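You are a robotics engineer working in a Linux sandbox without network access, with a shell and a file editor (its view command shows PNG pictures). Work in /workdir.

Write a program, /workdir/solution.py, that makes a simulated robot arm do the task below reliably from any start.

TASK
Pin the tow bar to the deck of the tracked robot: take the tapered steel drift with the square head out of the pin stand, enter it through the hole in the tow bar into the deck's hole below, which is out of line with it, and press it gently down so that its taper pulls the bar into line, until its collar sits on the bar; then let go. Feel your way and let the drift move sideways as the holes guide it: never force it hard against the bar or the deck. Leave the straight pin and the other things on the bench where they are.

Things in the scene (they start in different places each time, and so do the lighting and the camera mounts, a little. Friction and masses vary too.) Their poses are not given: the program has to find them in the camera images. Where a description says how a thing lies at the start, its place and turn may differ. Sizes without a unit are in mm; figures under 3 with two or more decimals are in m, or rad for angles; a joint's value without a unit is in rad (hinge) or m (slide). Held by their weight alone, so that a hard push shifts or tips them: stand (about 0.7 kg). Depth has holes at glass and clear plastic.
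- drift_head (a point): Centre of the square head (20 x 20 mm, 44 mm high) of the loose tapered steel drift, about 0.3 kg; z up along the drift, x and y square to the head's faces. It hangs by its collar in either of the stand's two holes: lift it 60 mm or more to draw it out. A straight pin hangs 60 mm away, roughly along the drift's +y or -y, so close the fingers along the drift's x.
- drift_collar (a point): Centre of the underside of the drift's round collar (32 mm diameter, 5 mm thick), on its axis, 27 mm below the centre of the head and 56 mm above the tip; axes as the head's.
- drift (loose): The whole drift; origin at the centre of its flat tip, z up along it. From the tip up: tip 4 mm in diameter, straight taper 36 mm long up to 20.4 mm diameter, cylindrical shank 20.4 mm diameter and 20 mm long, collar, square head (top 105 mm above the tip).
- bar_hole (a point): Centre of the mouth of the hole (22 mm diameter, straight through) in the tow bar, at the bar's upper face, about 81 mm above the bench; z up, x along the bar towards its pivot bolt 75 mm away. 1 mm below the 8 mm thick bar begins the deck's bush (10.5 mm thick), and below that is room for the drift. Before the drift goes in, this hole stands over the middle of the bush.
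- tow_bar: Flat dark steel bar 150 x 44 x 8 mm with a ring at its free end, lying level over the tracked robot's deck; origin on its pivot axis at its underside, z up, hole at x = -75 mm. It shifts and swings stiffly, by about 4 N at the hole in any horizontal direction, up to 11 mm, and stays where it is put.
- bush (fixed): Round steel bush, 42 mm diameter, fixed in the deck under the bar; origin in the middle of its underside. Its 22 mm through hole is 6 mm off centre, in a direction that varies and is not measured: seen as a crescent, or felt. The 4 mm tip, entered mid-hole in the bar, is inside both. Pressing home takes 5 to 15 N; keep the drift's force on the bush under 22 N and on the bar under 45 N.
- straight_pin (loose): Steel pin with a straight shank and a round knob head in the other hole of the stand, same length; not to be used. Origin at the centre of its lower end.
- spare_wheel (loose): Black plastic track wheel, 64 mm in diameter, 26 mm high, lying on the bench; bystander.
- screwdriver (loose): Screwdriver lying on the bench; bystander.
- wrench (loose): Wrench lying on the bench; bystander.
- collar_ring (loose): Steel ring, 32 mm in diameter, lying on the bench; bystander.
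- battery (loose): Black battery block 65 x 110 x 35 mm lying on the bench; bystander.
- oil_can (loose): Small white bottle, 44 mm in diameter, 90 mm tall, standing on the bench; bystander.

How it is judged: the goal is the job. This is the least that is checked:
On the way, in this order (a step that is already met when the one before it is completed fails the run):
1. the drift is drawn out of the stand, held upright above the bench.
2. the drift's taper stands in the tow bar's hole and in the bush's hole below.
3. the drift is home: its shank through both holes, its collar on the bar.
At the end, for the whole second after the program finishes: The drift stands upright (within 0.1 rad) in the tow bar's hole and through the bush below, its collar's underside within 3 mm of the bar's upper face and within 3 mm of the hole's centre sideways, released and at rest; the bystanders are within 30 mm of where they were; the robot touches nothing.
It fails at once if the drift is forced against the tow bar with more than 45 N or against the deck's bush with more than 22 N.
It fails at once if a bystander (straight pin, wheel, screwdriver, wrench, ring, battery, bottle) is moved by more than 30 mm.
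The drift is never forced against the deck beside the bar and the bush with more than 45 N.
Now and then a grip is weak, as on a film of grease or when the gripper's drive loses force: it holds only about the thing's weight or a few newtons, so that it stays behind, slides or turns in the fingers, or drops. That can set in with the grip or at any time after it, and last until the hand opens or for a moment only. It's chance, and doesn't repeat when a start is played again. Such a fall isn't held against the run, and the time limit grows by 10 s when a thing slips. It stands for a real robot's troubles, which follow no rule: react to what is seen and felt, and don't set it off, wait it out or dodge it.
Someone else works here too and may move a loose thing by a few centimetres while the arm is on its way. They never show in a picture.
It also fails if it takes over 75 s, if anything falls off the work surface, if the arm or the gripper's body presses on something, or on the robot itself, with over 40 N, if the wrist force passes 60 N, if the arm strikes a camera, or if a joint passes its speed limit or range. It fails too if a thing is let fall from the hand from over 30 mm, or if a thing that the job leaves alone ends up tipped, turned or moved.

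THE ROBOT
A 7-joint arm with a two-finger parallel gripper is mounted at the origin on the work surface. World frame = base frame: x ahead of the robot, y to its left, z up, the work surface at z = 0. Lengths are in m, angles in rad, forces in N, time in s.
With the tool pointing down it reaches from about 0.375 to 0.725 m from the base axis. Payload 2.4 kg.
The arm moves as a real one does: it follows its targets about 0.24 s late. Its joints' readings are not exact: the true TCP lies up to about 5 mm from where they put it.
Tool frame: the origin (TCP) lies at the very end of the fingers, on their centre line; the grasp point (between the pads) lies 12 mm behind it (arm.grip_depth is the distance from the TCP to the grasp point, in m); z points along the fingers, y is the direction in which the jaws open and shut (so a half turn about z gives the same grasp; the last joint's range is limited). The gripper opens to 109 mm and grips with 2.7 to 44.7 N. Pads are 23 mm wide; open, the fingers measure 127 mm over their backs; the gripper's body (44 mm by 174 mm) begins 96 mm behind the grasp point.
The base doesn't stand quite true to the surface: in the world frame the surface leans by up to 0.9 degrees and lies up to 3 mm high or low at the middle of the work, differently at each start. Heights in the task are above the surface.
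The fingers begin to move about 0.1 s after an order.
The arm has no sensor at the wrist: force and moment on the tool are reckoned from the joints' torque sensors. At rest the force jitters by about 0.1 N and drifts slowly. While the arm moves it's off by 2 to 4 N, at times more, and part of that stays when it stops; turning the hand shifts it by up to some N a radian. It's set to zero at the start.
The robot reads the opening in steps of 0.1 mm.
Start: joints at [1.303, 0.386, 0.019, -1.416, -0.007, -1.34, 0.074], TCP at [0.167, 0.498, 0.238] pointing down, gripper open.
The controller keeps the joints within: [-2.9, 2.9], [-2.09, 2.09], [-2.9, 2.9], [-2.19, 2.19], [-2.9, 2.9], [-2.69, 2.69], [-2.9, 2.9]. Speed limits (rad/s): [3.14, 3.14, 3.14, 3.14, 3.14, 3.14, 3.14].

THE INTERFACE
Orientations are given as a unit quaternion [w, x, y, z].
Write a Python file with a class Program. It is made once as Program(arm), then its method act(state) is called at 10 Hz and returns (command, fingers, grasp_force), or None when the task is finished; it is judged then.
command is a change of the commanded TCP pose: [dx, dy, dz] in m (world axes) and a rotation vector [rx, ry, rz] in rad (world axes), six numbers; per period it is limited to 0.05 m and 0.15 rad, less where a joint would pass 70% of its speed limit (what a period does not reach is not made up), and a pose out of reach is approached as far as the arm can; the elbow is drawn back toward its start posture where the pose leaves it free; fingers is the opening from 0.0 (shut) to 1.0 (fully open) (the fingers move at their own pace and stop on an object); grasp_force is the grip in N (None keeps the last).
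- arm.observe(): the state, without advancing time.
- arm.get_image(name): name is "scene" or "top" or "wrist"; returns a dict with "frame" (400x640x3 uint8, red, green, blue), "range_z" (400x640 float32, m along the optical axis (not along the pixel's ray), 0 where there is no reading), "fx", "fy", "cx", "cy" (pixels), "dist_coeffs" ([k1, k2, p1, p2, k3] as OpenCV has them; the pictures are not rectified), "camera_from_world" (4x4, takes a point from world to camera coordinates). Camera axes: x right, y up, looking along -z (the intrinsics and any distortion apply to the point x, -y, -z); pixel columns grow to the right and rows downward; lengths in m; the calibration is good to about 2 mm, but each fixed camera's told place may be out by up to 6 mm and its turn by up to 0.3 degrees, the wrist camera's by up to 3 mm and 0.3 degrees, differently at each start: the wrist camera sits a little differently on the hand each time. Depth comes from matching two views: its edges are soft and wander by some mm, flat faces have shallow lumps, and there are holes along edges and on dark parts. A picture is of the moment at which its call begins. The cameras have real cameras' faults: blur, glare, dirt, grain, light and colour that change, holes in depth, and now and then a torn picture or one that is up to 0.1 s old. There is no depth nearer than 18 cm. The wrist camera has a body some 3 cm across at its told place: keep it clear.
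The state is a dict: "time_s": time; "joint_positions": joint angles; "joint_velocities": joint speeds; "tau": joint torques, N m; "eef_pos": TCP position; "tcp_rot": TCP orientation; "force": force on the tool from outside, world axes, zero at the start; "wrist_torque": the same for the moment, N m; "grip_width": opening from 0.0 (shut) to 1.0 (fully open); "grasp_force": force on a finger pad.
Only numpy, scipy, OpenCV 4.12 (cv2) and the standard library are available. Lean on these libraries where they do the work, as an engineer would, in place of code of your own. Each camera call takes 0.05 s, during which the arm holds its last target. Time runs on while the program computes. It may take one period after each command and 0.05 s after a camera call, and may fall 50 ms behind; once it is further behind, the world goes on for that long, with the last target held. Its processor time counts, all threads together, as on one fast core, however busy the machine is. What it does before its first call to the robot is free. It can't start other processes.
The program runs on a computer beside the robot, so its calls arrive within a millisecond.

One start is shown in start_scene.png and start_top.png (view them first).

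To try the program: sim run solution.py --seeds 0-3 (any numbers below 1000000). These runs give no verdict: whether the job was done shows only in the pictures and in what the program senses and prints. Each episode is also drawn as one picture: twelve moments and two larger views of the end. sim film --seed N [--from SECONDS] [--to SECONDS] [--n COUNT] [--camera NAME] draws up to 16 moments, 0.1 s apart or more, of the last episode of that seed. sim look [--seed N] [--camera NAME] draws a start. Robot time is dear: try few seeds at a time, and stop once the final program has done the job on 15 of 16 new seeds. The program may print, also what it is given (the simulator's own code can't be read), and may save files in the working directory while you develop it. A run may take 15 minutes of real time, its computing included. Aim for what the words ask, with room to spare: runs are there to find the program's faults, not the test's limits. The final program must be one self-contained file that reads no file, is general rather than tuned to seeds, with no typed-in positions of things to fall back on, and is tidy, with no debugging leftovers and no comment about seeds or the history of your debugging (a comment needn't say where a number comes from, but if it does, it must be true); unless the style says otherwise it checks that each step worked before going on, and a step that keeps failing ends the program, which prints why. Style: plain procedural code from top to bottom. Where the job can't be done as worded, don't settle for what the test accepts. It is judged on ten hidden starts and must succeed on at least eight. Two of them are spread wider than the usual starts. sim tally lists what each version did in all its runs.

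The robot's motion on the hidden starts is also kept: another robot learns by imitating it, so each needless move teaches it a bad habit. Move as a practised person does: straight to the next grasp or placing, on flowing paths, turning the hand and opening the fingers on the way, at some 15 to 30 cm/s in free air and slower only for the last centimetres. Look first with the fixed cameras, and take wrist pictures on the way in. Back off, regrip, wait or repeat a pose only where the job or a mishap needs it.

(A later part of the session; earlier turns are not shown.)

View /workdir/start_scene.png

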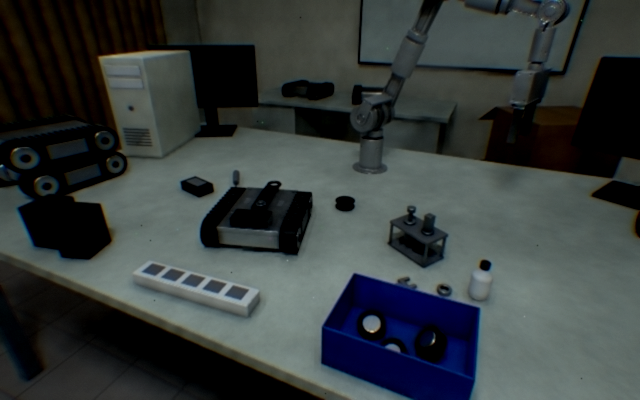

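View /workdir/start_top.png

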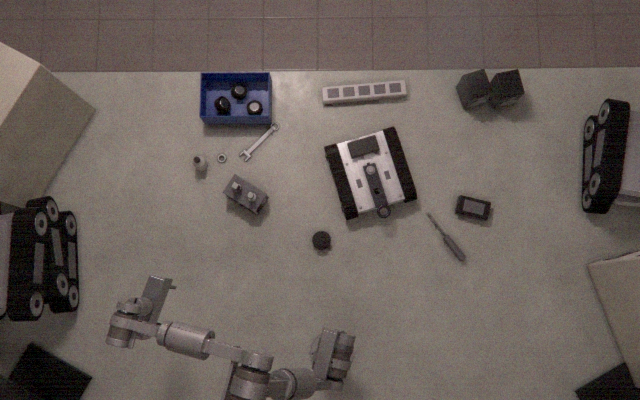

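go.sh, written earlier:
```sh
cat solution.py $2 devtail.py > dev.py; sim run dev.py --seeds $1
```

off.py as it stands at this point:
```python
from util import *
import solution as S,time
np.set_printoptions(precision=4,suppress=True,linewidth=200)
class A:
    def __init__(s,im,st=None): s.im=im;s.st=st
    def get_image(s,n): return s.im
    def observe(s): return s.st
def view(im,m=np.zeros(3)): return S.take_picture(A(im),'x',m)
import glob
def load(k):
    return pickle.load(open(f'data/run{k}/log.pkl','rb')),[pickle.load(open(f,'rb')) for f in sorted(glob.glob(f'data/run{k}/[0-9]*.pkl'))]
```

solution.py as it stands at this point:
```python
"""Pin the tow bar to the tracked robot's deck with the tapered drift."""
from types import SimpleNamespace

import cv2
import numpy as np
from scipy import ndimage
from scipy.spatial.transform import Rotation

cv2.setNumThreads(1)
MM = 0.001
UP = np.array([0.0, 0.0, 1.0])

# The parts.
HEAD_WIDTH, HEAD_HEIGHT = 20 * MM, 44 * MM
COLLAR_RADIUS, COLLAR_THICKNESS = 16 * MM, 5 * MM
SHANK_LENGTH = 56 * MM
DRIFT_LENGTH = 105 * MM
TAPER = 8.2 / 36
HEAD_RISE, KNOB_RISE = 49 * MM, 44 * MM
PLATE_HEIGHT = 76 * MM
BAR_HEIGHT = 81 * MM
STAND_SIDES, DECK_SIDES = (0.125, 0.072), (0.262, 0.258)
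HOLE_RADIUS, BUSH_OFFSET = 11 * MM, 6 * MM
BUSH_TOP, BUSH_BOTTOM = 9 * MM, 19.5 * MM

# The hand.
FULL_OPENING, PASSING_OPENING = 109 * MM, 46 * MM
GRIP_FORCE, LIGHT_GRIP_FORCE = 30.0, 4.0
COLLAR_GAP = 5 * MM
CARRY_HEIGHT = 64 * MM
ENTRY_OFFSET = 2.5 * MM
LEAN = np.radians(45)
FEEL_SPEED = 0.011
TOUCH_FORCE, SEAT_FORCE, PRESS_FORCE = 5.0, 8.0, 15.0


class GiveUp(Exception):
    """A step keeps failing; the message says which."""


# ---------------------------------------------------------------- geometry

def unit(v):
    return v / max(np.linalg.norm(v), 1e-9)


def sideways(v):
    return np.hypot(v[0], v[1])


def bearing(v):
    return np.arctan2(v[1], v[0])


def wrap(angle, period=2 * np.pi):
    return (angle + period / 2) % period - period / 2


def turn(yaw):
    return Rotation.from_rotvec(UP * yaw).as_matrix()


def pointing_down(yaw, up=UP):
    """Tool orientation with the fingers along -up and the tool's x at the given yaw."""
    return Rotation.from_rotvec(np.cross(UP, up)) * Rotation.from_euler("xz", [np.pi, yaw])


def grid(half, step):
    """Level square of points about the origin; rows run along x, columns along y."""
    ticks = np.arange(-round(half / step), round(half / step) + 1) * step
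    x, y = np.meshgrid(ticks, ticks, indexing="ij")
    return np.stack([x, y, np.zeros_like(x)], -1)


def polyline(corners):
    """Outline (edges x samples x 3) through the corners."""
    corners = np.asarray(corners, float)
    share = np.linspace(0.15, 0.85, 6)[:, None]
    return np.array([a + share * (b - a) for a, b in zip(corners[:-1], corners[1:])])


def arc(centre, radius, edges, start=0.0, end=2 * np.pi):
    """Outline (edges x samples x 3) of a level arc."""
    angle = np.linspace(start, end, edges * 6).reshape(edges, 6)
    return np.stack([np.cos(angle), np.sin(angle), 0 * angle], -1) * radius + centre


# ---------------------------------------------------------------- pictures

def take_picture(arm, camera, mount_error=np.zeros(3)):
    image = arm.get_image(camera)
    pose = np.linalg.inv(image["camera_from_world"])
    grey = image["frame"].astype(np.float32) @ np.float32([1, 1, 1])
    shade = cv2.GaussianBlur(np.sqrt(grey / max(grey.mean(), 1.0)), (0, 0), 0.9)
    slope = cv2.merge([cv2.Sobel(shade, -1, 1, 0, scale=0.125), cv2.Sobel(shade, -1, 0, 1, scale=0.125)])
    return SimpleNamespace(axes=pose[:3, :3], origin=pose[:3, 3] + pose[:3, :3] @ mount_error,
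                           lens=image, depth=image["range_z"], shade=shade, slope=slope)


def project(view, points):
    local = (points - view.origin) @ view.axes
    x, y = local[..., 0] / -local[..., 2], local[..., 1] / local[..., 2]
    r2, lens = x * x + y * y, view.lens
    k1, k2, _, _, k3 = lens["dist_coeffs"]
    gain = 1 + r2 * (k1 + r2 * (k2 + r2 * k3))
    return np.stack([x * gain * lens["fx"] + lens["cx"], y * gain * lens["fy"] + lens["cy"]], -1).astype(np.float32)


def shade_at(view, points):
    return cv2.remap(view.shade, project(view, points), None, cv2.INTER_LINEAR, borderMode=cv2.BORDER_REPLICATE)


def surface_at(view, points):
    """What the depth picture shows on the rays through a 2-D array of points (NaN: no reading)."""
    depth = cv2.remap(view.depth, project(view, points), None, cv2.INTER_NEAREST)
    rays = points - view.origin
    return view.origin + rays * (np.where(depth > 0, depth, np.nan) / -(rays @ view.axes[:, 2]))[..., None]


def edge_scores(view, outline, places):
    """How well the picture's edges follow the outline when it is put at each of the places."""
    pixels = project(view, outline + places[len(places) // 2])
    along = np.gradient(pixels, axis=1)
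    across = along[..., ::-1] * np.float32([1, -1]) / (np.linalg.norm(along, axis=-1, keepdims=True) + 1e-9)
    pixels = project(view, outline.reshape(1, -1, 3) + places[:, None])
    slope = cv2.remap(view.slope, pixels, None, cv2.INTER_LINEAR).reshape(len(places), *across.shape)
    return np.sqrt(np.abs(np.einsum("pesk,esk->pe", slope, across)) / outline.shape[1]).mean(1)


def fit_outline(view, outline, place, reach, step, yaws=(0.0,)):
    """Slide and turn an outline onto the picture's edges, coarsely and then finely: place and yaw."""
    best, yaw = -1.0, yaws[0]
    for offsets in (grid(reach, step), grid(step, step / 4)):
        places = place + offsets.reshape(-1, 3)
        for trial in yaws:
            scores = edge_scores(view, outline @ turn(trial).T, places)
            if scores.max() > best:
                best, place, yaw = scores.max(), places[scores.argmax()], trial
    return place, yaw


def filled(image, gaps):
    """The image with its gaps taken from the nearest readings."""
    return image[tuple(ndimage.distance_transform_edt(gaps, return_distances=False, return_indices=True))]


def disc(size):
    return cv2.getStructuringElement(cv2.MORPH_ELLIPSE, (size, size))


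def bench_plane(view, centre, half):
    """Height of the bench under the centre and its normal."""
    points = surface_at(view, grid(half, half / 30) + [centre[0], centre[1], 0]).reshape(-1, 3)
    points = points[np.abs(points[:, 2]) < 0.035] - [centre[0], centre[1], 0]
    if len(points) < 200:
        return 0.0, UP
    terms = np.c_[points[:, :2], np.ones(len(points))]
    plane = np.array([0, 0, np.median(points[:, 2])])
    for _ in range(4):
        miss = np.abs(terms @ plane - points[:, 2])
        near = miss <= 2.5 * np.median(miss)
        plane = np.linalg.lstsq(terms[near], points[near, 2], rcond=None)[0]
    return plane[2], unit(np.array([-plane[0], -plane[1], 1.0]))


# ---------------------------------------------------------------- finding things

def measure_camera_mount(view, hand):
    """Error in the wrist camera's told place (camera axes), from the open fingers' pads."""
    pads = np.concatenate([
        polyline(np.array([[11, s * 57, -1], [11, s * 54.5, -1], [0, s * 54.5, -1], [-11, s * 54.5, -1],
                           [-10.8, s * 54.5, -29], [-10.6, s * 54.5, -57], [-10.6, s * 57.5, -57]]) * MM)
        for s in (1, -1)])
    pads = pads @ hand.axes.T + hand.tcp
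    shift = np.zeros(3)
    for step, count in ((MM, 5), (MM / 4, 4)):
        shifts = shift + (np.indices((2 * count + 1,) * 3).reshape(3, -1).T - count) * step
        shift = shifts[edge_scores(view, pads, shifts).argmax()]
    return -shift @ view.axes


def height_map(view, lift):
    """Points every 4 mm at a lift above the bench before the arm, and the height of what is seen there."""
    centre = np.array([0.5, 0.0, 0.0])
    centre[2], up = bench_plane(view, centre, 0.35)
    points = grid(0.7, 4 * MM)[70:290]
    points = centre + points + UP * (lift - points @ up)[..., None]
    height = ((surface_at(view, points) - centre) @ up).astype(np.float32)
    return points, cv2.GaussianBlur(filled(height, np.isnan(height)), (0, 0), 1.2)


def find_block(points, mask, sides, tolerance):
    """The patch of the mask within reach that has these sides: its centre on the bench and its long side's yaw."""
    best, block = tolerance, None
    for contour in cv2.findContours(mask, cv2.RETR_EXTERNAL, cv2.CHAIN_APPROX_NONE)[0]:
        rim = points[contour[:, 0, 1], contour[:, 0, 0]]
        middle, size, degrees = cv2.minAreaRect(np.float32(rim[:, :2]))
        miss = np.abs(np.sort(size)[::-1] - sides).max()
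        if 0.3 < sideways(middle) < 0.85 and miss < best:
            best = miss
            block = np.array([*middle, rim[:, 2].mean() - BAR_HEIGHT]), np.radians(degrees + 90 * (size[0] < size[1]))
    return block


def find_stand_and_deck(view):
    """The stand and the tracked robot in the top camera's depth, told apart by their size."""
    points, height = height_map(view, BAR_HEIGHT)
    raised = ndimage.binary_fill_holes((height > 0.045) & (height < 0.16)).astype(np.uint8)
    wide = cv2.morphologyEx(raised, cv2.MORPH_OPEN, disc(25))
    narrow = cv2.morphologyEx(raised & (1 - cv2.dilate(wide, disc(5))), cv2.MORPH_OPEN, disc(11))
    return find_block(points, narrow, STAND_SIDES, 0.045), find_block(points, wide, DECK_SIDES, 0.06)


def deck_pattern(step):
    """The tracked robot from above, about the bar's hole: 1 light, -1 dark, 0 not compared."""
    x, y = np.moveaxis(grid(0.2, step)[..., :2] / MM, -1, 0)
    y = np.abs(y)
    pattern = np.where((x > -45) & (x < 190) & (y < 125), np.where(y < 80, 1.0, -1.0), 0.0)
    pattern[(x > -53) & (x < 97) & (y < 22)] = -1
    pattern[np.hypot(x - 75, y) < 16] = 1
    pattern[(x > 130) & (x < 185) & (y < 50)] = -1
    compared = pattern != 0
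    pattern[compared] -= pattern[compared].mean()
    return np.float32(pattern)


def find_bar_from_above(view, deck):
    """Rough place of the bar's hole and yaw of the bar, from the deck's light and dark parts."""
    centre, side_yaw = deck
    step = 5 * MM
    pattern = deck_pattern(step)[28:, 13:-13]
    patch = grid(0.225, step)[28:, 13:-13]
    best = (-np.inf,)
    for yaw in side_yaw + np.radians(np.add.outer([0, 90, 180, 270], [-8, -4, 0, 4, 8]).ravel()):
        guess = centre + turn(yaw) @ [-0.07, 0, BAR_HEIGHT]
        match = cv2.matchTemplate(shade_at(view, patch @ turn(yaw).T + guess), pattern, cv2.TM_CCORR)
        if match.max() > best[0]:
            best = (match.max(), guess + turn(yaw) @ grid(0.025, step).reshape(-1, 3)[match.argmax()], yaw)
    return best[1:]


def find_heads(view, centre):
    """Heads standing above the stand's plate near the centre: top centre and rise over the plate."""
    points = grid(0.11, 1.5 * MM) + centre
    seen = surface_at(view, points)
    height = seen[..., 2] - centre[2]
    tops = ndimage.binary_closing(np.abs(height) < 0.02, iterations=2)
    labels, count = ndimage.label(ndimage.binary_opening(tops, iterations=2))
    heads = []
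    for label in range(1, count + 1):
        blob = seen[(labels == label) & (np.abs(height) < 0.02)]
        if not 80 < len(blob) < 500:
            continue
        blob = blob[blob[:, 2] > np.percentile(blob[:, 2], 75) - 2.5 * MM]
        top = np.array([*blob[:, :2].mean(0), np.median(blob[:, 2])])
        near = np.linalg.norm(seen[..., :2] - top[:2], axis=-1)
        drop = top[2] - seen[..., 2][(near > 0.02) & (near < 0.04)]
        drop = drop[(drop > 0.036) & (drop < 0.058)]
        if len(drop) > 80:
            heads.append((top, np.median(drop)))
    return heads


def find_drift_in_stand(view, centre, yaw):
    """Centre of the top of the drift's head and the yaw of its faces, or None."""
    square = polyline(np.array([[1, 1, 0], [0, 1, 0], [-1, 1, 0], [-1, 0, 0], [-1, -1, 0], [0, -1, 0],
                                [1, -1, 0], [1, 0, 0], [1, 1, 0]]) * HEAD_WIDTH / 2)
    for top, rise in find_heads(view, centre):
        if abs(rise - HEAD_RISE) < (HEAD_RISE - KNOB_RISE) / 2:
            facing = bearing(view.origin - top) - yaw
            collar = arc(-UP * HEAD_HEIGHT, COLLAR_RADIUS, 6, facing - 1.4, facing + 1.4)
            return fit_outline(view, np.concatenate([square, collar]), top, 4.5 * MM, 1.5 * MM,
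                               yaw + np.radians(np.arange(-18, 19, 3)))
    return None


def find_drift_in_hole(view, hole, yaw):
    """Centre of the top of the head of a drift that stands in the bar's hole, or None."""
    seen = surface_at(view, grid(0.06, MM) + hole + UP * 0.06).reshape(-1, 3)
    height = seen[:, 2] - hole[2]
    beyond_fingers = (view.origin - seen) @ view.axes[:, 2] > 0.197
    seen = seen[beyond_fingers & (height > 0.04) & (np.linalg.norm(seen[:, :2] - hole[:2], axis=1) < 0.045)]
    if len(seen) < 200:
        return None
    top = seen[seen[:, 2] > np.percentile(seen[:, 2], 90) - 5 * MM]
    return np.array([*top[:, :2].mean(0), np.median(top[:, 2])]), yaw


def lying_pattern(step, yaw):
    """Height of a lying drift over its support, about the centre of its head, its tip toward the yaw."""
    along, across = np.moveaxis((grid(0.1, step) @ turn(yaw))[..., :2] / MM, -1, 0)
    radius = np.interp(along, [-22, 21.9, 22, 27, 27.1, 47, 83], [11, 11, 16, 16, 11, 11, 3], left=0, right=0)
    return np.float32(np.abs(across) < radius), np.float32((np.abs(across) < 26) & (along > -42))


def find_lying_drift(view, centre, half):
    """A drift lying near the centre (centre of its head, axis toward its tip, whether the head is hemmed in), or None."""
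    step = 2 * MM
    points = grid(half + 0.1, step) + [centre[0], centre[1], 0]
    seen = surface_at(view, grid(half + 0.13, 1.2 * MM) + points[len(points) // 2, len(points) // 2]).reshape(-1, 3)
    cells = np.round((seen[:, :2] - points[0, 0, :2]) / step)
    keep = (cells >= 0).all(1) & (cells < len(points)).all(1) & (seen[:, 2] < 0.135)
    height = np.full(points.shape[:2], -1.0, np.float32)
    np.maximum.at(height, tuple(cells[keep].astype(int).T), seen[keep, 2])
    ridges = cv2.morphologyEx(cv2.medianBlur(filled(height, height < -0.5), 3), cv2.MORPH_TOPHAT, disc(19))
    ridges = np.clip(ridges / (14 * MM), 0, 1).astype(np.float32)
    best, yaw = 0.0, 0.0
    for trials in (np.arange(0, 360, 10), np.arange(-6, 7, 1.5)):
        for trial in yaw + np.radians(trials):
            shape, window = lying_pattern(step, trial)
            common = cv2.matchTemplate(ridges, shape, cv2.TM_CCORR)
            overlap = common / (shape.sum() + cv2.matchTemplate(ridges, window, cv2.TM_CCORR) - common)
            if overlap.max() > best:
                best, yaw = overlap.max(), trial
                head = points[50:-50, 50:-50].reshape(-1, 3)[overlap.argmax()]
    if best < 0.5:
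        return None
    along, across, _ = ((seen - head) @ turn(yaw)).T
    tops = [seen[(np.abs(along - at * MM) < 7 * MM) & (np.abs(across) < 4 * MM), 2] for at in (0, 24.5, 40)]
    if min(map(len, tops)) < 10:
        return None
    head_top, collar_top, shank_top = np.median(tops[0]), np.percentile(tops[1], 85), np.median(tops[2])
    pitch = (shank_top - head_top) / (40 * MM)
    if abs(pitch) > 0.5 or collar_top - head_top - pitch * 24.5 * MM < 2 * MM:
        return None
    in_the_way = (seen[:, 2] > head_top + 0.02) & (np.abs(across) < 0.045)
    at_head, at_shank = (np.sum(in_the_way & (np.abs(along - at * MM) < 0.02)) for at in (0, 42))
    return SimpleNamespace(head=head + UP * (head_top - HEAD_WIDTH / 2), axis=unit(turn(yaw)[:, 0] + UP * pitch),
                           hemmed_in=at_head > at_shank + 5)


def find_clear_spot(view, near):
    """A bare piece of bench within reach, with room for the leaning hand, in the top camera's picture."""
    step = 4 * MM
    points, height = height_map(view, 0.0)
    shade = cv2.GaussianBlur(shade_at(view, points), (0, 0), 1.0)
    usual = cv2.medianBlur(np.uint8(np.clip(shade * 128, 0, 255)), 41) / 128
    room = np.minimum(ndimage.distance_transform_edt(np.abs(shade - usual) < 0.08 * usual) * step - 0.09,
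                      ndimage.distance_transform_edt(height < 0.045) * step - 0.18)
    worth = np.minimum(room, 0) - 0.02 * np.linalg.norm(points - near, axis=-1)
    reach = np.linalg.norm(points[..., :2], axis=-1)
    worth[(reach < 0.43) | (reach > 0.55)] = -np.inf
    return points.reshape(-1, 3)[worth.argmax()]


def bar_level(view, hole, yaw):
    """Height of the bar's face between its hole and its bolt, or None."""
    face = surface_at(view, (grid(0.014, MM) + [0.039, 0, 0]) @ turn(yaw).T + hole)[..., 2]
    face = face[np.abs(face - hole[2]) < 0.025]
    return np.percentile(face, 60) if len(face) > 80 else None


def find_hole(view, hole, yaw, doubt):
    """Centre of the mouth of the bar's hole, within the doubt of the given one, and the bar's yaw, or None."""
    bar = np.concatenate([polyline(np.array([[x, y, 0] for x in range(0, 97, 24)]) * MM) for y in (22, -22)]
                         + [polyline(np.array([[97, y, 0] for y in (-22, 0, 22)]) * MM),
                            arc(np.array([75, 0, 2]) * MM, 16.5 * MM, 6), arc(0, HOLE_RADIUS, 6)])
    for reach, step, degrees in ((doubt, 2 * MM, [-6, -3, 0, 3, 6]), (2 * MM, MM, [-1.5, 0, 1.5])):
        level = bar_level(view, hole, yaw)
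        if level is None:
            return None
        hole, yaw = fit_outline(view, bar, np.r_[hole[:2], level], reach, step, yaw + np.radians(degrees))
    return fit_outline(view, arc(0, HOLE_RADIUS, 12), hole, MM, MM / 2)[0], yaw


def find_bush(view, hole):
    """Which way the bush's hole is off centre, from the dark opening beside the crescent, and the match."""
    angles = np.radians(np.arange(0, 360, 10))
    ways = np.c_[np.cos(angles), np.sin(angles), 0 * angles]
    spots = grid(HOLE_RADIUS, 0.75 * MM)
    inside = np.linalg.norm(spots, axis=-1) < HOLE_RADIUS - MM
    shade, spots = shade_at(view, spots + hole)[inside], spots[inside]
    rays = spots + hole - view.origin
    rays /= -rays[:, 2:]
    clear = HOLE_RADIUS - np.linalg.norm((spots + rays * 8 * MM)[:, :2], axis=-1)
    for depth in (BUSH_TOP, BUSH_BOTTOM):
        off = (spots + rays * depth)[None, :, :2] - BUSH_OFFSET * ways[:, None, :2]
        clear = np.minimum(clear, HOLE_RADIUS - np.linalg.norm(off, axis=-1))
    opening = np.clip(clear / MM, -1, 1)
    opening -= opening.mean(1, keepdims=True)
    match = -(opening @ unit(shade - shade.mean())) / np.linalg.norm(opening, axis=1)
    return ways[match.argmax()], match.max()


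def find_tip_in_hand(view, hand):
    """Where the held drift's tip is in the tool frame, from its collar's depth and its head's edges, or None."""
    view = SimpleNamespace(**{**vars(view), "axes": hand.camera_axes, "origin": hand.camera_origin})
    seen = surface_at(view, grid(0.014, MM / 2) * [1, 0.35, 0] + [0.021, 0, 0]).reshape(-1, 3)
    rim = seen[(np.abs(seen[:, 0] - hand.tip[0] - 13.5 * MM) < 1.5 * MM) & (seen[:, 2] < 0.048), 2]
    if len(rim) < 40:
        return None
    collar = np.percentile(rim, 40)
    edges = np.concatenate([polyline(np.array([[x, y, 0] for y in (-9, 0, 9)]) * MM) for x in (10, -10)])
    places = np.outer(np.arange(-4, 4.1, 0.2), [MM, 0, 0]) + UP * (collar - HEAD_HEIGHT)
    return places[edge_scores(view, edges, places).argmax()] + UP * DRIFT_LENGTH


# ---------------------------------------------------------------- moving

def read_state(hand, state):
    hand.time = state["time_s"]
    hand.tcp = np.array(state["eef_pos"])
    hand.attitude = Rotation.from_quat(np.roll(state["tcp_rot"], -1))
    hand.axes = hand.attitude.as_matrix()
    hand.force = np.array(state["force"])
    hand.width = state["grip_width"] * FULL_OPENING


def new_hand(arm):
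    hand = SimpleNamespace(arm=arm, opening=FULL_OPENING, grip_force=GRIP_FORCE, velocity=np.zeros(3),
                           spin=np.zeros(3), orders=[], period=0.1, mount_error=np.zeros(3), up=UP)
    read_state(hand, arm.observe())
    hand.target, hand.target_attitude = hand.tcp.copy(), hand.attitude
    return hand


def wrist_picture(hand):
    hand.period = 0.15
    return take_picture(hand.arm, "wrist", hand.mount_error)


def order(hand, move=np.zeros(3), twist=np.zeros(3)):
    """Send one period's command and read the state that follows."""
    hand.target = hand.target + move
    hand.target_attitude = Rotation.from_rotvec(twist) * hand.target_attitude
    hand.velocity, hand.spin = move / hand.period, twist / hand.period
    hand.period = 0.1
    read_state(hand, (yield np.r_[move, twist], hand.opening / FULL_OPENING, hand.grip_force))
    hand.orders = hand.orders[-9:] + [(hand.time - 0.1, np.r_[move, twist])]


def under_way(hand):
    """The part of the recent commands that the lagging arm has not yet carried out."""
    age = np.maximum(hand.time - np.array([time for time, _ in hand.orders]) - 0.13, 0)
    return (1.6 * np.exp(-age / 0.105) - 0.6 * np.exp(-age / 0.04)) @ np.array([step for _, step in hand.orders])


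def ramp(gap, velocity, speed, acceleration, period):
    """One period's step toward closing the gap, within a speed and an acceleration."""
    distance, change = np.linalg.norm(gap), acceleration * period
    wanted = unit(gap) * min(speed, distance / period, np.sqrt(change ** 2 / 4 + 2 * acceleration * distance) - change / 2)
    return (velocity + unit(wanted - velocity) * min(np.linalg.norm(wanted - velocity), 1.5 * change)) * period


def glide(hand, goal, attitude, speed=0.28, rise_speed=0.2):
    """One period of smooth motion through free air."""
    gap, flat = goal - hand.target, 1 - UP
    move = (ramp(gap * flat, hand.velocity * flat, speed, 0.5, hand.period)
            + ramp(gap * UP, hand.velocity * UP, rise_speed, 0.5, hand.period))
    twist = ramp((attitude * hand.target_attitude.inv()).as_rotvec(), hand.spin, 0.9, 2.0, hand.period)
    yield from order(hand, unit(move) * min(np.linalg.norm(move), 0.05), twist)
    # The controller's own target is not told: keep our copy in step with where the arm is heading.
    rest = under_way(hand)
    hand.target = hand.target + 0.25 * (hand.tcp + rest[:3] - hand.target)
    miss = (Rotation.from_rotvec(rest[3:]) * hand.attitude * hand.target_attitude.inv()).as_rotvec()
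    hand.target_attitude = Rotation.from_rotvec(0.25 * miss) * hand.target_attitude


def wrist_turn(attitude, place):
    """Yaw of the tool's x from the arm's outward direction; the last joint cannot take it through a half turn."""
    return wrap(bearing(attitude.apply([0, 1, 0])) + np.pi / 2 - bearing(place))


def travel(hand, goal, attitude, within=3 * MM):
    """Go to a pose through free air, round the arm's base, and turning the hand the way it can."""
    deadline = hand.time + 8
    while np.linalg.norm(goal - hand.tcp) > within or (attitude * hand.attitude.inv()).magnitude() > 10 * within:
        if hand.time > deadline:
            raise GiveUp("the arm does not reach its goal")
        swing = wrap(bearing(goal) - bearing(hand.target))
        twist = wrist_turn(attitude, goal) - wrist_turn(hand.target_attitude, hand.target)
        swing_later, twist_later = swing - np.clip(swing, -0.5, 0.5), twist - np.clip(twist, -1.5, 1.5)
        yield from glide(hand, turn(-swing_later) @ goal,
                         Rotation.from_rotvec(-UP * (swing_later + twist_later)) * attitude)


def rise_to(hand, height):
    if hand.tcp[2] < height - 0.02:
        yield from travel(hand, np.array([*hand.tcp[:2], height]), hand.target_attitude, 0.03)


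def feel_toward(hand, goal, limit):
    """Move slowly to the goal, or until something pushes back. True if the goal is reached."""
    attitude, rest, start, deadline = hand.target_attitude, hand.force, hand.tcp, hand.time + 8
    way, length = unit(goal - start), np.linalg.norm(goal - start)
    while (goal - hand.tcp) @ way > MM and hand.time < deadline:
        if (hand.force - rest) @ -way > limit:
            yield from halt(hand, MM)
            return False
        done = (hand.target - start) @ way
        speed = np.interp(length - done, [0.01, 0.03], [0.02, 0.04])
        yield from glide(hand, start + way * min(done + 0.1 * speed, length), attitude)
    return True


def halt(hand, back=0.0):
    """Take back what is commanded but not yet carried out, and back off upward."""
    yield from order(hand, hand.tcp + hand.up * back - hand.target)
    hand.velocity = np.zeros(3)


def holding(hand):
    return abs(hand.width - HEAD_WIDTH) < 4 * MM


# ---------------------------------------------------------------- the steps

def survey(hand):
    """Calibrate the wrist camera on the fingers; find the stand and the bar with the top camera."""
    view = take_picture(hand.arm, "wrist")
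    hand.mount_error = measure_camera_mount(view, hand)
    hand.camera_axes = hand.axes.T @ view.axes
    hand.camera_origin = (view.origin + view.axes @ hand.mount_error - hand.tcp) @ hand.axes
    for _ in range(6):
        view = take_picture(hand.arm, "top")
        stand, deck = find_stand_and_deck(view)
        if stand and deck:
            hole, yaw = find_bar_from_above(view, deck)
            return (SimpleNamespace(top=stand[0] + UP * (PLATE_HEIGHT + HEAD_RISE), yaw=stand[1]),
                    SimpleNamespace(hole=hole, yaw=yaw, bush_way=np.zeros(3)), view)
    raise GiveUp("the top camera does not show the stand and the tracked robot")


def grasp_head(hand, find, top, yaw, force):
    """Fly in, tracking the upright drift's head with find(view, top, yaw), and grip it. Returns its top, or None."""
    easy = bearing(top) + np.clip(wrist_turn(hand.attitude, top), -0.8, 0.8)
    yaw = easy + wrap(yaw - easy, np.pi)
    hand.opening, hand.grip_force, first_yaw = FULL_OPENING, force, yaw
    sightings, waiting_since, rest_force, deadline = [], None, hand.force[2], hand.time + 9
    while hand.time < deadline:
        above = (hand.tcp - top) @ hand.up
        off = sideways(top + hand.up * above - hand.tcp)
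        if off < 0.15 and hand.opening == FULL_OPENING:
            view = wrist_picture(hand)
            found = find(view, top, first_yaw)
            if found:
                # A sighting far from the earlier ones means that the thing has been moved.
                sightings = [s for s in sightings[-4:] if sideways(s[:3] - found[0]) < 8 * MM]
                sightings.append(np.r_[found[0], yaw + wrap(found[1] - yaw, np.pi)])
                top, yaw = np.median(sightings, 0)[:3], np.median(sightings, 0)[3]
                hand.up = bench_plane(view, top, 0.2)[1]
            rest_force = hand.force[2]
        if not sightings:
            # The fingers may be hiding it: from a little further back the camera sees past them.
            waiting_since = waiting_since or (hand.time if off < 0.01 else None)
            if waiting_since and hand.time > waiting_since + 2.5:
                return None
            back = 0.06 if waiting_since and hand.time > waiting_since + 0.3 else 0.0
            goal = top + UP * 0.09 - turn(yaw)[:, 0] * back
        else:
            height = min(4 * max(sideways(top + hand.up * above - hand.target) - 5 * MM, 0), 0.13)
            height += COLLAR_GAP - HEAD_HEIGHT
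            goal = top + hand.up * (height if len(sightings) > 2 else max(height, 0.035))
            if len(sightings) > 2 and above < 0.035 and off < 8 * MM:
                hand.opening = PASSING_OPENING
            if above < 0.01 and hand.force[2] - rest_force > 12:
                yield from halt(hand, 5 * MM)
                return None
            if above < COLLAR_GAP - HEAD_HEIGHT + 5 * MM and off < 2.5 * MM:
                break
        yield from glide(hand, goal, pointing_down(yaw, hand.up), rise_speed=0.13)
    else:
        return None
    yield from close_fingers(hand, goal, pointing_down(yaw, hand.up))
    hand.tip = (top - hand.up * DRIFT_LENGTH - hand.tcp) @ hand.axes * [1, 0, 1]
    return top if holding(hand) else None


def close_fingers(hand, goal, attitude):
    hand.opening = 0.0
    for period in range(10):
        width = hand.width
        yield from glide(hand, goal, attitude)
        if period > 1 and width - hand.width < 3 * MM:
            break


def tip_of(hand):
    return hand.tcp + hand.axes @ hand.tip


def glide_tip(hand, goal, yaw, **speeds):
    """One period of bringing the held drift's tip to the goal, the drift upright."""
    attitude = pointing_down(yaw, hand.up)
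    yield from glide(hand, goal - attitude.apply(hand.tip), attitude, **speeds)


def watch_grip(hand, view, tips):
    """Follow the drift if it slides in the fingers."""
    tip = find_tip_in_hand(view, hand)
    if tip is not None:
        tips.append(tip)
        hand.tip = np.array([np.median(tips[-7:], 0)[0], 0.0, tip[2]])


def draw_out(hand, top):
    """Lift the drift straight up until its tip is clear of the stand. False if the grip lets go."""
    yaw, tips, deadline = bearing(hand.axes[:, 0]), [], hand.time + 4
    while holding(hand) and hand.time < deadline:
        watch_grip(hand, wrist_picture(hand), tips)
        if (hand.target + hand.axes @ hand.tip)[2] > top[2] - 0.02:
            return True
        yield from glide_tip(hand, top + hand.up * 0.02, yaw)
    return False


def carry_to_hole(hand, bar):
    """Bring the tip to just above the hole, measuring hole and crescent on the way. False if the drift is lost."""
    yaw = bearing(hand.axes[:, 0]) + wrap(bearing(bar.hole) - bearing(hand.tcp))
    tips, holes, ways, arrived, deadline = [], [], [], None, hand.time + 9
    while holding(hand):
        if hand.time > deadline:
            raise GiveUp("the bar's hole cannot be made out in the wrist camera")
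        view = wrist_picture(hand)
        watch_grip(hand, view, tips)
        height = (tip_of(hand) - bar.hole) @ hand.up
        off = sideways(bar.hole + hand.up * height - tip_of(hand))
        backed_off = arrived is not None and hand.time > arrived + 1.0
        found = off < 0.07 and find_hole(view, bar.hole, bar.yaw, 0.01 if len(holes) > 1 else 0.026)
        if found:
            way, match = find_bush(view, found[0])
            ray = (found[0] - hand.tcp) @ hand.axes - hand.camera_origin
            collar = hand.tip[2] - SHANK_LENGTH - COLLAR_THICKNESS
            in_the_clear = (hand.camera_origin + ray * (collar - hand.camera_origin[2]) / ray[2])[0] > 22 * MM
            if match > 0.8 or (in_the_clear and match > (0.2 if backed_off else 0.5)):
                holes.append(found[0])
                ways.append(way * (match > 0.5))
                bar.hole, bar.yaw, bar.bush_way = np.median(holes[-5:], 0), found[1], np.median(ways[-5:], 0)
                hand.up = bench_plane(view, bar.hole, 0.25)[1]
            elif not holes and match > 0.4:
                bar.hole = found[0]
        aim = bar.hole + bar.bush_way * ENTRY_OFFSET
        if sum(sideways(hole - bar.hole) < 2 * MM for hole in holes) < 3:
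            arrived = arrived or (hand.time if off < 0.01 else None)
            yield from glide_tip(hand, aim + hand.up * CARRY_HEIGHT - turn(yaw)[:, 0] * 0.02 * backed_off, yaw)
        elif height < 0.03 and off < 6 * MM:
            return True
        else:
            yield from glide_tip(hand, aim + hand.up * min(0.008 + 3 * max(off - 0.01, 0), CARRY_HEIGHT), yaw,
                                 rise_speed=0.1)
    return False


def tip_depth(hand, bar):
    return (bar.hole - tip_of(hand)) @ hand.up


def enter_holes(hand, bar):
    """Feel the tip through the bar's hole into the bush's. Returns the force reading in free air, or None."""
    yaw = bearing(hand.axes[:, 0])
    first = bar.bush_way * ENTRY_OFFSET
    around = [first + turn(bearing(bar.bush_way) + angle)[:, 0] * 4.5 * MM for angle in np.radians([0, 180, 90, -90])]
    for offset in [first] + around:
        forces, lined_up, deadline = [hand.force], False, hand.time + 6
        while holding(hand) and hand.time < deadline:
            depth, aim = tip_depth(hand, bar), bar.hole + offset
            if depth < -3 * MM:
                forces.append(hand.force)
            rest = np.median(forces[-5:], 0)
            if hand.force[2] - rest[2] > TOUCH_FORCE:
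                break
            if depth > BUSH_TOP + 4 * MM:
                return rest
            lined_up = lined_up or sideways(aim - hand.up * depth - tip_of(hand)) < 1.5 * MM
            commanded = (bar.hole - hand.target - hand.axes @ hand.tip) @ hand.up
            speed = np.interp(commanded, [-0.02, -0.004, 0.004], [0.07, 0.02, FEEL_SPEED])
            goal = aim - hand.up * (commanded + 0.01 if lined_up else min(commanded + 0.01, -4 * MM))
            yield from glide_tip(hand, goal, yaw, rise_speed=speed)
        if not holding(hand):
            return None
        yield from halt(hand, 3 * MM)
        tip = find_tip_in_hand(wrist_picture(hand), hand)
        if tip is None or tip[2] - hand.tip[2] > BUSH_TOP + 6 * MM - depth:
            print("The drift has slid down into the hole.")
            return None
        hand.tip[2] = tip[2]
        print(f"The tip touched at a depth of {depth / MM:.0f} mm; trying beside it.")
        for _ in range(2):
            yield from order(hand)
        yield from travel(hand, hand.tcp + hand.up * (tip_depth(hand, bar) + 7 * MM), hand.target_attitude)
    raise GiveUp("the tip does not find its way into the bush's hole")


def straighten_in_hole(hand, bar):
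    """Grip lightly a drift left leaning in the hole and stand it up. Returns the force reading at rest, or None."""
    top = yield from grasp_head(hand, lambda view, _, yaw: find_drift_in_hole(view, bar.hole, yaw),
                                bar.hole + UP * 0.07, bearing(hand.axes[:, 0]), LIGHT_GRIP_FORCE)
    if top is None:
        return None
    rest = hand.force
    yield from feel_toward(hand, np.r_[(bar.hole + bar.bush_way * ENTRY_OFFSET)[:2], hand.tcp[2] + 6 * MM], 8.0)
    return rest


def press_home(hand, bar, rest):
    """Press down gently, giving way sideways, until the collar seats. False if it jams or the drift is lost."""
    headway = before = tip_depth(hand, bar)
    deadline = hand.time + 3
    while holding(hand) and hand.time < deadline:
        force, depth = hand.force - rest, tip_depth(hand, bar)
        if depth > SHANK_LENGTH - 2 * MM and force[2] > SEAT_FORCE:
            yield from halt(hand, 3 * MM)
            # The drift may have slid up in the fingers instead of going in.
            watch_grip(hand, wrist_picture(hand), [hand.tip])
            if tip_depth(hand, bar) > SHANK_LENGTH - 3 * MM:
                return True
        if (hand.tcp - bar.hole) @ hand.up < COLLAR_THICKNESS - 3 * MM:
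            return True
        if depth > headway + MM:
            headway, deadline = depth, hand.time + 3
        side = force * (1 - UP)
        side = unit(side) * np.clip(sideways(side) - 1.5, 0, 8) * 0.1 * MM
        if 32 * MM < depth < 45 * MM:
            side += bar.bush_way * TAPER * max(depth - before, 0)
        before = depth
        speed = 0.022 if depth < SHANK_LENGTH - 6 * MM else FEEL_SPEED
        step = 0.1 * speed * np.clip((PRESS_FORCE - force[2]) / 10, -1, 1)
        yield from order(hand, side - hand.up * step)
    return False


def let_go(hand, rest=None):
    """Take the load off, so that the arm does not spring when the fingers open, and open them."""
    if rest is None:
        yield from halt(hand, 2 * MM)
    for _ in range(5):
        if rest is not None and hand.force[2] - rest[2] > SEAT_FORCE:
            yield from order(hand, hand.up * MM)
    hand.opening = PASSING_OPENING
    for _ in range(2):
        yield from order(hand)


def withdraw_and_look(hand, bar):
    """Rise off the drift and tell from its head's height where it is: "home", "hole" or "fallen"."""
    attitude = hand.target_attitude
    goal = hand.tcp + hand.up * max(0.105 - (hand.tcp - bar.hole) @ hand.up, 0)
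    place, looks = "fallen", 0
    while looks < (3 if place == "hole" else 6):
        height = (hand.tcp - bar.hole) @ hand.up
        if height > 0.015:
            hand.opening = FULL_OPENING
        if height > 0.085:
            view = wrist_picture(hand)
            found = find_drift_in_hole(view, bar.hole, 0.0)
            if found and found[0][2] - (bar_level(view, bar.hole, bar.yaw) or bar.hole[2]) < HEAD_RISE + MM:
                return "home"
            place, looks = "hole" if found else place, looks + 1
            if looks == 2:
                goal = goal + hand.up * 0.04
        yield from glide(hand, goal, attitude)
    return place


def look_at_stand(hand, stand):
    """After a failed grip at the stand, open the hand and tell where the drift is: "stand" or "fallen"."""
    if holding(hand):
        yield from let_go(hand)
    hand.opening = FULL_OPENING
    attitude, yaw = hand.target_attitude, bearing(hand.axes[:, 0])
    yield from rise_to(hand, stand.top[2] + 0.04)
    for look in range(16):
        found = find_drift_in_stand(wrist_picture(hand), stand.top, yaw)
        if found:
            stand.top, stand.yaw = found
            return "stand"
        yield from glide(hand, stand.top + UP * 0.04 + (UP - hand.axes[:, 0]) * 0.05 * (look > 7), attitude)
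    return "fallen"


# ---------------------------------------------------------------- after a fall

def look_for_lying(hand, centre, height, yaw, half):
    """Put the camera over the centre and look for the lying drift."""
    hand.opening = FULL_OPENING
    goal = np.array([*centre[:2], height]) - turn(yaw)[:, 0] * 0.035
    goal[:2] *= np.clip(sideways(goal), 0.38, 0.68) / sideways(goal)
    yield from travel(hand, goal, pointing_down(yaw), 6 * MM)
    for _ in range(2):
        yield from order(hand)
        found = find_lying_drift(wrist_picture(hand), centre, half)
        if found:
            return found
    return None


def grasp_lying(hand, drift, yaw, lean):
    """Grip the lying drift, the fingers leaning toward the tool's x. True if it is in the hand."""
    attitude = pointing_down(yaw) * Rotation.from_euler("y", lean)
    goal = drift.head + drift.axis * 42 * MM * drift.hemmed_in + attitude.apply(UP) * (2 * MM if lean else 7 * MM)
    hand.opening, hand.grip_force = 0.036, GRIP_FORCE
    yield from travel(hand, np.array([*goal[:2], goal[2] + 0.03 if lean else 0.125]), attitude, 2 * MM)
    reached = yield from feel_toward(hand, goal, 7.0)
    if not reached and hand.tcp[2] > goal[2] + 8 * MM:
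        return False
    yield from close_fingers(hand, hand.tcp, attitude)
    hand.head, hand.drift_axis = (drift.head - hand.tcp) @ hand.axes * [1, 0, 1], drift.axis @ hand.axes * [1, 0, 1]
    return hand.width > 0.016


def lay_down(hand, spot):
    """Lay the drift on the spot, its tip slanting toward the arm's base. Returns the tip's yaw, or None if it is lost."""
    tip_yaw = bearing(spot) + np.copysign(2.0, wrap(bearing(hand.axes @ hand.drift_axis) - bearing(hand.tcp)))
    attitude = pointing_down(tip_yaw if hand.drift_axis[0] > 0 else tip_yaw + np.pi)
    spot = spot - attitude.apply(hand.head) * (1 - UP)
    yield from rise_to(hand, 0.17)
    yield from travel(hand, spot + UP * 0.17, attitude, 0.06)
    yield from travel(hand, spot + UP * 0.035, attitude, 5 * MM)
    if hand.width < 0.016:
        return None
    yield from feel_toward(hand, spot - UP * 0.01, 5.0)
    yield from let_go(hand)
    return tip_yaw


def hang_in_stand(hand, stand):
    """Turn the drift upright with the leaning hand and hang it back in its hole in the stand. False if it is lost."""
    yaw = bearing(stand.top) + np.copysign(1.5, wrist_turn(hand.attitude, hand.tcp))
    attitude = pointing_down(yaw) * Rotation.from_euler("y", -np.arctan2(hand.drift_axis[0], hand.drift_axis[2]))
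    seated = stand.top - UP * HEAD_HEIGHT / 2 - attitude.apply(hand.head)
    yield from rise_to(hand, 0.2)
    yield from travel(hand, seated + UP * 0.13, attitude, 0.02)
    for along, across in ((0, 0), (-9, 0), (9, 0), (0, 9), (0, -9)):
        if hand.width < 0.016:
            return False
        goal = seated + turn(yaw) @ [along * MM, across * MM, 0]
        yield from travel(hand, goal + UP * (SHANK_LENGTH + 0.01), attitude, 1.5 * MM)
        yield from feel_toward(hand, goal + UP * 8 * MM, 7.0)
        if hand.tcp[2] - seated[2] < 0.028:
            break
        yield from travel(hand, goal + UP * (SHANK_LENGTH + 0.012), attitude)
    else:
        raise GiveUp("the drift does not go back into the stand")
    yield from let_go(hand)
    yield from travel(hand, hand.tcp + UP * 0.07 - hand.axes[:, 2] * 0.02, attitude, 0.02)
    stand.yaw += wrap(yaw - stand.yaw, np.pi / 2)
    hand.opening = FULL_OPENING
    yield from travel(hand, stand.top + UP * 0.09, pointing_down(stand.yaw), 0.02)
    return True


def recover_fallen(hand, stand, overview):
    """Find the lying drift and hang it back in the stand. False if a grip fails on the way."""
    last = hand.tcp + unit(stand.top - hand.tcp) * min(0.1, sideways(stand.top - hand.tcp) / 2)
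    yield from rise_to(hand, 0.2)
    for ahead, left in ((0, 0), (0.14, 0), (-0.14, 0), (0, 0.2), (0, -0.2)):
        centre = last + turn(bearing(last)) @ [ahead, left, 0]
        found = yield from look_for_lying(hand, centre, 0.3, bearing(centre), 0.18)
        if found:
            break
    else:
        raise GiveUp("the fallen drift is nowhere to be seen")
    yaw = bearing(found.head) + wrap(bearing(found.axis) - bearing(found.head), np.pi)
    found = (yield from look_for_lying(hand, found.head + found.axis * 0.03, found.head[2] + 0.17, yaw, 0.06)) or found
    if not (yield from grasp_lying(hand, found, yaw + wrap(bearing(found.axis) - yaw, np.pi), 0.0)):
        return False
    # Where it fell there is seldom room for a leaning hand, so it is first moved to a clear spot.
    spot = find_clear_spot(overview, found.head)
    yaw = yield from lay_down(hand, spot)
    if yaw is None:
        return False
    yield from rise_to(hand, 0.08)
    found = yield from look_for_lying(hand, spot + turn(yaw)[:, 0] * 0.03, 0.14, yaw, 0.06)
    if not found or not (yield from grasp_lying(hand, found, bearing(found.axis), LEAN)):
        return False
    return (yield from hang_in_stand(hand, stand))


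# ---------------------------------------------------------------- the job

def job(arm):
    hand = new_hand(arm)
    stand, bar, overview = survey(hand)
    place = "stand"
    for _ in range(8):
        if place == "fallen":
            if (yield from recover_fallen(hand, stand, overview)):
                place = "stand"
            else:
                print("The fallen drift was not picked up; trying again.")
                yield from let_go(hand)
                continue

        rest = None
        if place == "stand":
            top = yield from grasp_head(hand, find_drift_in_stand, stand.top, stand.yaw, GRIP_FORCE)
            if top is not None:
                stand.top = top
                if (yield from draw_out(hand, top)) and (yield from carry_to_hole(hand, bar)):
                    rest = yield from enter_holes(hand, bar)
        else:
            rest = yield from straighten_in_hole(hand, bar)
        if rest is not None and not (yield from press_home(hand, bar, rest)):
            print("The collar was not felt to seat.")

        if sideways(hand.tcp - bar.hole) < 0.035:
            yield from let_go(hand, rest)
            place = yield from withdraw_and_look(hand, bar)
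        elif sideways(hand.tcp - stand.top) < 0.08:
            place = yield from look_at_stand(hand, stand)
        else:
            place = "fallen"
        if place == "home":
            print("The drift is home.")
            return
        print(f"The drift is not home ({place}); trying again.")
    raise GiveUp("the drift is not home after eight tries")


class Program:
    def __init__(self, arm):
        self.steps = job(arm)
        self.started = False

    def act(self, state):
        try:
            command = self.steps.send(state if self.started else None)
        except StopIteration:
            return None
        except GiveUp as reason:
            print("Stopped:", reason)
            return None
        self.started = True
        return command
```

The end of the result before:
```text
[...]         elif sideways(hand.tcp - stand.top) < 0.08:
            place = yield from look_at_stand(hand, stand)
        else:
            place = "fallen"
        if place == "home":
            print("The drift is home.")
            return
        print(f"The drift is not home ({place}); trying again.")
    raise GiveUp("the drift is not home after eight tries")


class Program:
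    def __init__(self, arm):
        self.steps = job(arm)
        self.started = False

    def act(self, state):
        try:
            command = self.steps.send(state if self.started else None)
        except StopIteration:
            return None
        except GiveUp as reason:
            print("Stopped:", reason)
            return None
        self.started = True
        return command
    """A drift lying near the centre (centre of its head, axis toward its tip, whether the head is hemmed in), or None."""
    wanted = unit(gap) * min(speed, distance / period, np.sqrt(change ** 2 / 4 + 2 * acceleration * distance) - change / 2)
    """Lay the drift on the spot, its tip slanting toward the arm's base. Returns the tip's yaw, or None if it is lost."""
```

```bash
cd /workdir; python3 - <<'E'
s=open('solution.py').read()
def rep(a,b):
    global s
    assert s.count(a)==1,(a,s.count(a));s=s.replace(a,b)
def between(a,b,new):
    global s
    i=s.index(a);j=s.index(b,i);s=s[:i]+new+s[j:]
between("def grasp_head","def close_fingers",'''def grasp_head(hand, find, top, yaw, force):
    """Fly in, tracking the upright drift's head with find(view, top, yaw), and grip it. Returns its top, or None."""
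    easy = bearing(top) + np.clip(wrist_turn(hand.attitude, top), -0.8, 0.8)
    yaw = first_yaw = easy + wrap(yaw - easy, np.pi)
    hand.opening, hand.grip_force = FULL_OPENING, force
    grip_height, deadline = COLLAR_GAP - HEAD_HEIGHT, hand.time + 9
    sightings, misses, waits, committed, rest_force = [], 0, 0, False, hand.force[2]
    while True:
        above = (hand.tcp - top) @ hand.up
        off = sideways(top + hand.up * above - hand.tcp)
        if off < 0.15 and not committed:
            view = wrist_picture(hand)
            found = find(view, top, first_yaw)
            misses, rest_force = 0 if found else misses + 1, hand.force[2]
            if found:
                # A sighting far from the earlier ones means that the thing has been moved.
                sightings = [s for s in sightings[-4:] if sideways(s[:3] - found[0]) < 8 * MM]
                sightings.append(np.r_[found[0], yaw + wrap(found[1] - yaw, np.pi)])
                top, yaw = np.median(sightings, 0)[:3], np.median(sightings, 0)[3]
                hand.up = bench_plane(view, top, 0.2)[1]
            elif misses > 4:
                sightings = []
        if sightings:
            sure = len(sightings) > 2 and misses < 2
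            if sure and above < 0.035 and off < 8 * MM:
                committed, hand.opening = True, PASSING_OPENING
            funnel = grip_height + np.clip(4 * (sideways(top + hand.up * above - hand.target) - 5 * MM), 0, 0.13)
            goal = top + hand.up * (funnel if sure else max(funnel, 0.035))
        else:
            # The fingers may be hiding it: from a little further back the camera sees past them.
            waits += waits > 0 or off < 0.01
            goal = top + UP * 0.09 - turn(yaw)[:, 0] * 0.06 * (waits > 2)
        if waits > 20 or hand.time > deadline or (above < 0.01 and hand.force[2] - rest_force > 12):
            yield from halt(hand, 5 * MM)
            return None
        if committed and above < grip_height + 5 * MM and off < 2.5 * MM:
            break
        yield from glide(hand, goal, pointing_down(yaw, hand.up), rise_speed=0.13)
    yield from close_fingers(hand, goal, pointing_down(yaw, hand.up))
    hand.tip = (top - hand.up * DRIFT_LENGTH - hand.tcp) @ hand.axes * [1, 0, 1]
    return top if holding(hand) else None


''')
between("# The parts.","class GiveUp",'''# The drift, and how far its head and the straight pin's knob rise over the stand's plate.
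HEAD_WIDTH, HEAD_HEIGHT = 20 * MM, 44 * MM
COLLAR_RADIUS, COLLAR_THICKNESS = 16 * MM, 5 * MM
SHANK_LENGTH, DRIFT_LENGTH = 56 * MM, 105 * MM  # from the tip to the collar and to the top
TAPER = 8.2 / 36  # radius per length
HEAD_RISE, KNOB_RISE = 49 * MM, 44 * MM

# The stand, the tracked robot and the two holes.
PLATE_HEIGHT, BAR_HEIGHT = 76 * MM, 81 * MM
STAND_SIDES, DECK_SIDES = (0.125, 0.072), (0.262, 0.258)
HOLE_RADIUS, BUSH_OFFSET = 11 * MM, 6 * MM
BUSH_TOP, BUSH_BOTTOM = 9 * MM, 19.5 * MM  # below the bar's face

# The way of working.
FULL_OPENING, PASSING_OPENING = 109 * MM, 46 * MM
GRIP_FORCE, LIGHT_GRIP_FORCE = 30.0, 4.0
COLLAR_GAP = 5 * MM  # fingertips over the collar, which they push on if the grip slides
CARRY_HEIGHT = 64 * MM  # tip over the bar
ENTRY_OFFSET = 2.5 * MM  # from the middle of the bar's hole toward the bush's
LEAN = np.radians(45)  # of the hand that picks up a lying drift to turn it upright
FEEL_SPEED = 0.011
TOUCH_FORCE, SEAT_FORCE, PRESS_FORCE = 5.0, 8.0, 15.0


''')
rep('''"""Pin the tow bar to the tracked robot's deck with the tapered drift."""''','''"""Pin the tow bar to the tracked robot's deck with the tapered drift.

The top camera gives the rough places; the wrist camera refines them on the way in. Each step is a generator
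that yields one command per period; job(), near the end, runs them in order and repeats what did not work.
"""''')
rep('"""Height of a lying drift over its support, about the centre of its head, its tip toward the yaw."""','"""Masks of a lying drift and of the ground round it, about its head\'s centre, its tip toward the yaw."""')
rep('"""A drift lying near the centre (centre of its head, axis toward its tip, whether the head is hemmed in), or None."""','"""A drift lying near the centre: its head\'s centre, its axis and whether the head is hemmed in; or None."""')
rep("    head_top, collar_top, shank_top =","    # The raised collar tells the drift from the screwdriver.\n    head_top, collar_top, shank_top =")
rep("Lay the drift on the spot, its tip slanting toward the arm's base. Returns the tip's yaw, or None if it is lost.","Lay the drift on the spot, its tip slanting toward the base. Returns the tip's yaw, or None if it is lost.")
rep("    wanted = unit(gap) * min(speed, distance / period, np.sqrt(change ** 2 / 4 + 2 * acceleration * distance) - change / 2)","    can_stop = np.sqrt(change ** 2 / 4 + 2 * acceleration * distance) - change / 2\n    wanted = unit(gap) * min(speed, distance / period, can_stop)")
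between("            ray = (found[0] - hand.tcp)","            if match > 0.8","")
rep("(in_the_clear and match","(past_collar(hand, found[0]) and match")
rep("def carry_to_hole",'''def past_collar(hand, hole):
    """Whether the camera sees the whole hole past the held drift's collar."""
    ray = (hole - hand.tcp) @ hand.axes - hand.camera_origin
    collar = hand.tip[2] - SHANK_LENGTH - COLLAR_THICKNESS
    return (hand.camera_origin + ray * (collar - hand.camera_origin[2]) / ray[2])[0] > COLLAR_RADIUS + 6 * MM


def carry_to_hole''')
rep('''"""Feel the tip through the bar's hole into the bush's. Returns the force reading in free air, or None."""''','''"""Feel the tip through the bar's hole into the bush's. Returns the force read in free air; None if it slips."""''')
rep("        if 32 * MM < depth < 45 * MM:\n","        if 32 * MM < depth < 45 * MM:  # the bush's rim is leading the taper over\n")
open('solution.py','w').write(s)
E
awk 'length>120' solution.py; python3 -c "import solution"
cat > inj_stay.py <<'E'

_s=survey
def survey(hand):
    st,b,v=_s(hand);st.top=st.top+turn(np.random.default_rng(int.from_bytes(os.urandom(3))).uniform(0,6.3))[:,0]*.05;return st,b,v
_o=order;_st=dict(n=0)
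def order(hand,*a):
    keep=hand.opening
    if _st['n']<4 and (_st['n'] or (holding(hand) and a and a[0][2]>.01)):
        if not _st['n']: print('INJECT stay',hand.time,hand.tcp)
        _st['n']+=1;hand.opening=.0215
        yield from _o(hand,*a);hand.opening=keep
    else: yield from _o(hand,*a)
E
bash go.sh 21,22,23 inj_stay.py; bash go.sh 18,20 inj_half.py
```

```text
seed 21: ran (19.47 s, 1.92 s of it while the program computed)
  peaks (forces smoothed over 0.04 s; joint_speed as a share of its limit): {'wrist_N': 1.43, 'joint_speed': 0.43}
  printed:
    The drift is not home (fallen); trying again.
    Stopped: the fallen drift is nowhere to be seen
    saved run 9edd t 17.85
seed 22: ran (16.57 s, 0.17 s of it while the program computed)
  peaks (forces smoothed over 0.04 s; joint_speed as a share of its limit): {'wrist_N': 8.02, 'joint_speed': 0.2}
  printed:
    INJECT stay 3.7917 [0.4489 0.2362 0.0788]
    The drift is not home (stand); trying again.
    The drift is home.
    saved run 0807 t 15.1417
seed 23: ran (17.25 s)
  peaks (forces smoothed over 0.04 s; joint_speed as a share of its limit): {'wrist_N': 8.81, 'joint_speed': 0.23}
  printed:
    INJECT stay 3.85 [0.3921 0.1663 0.0817]
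    The drift is not home (stand); trying again.
    The drift is home.
    saved run 90e4 t 15.9
seed 21 drawn, picture: /workdir/pics/film_48_21.png
seed 22 drawn, picture: /workdir/pics/film_48_22.png
seed 23 drawn, picture: /workdir/pics/film_48_23.png
3 run
seed 18: ran (18.2 s)
  peaks (forces smoothed over 0.04 s; joint_speed as a share of its limit): {'wrist_N': 7.76, 'joint_speed': 0.19}
  printed:
    INJECT stop half way
    The collar was not felt to seat.
    The drift is not home (hole); trying again.
    The drift is home.
    saved run a618 t 16.85
seed 20: ran (18.65 s)
  peaks (forces smoothed over 0.04 s; joint_speed as a share of its limit): {'wrist_N': 8.78, 'joint_speed': 0.22}
  printed:
    INJECT stop half way
    The collar was not felt to seat.
    The drift is not home (hole); trying again.
    The drift is home.
    saved run b2b8 t 17.3
seed 18 drawn, picture: /workdir/pics/film_50_18.png
seed 20 drawn, picture: /workdir/pics/film_50_20.png
2 run
```

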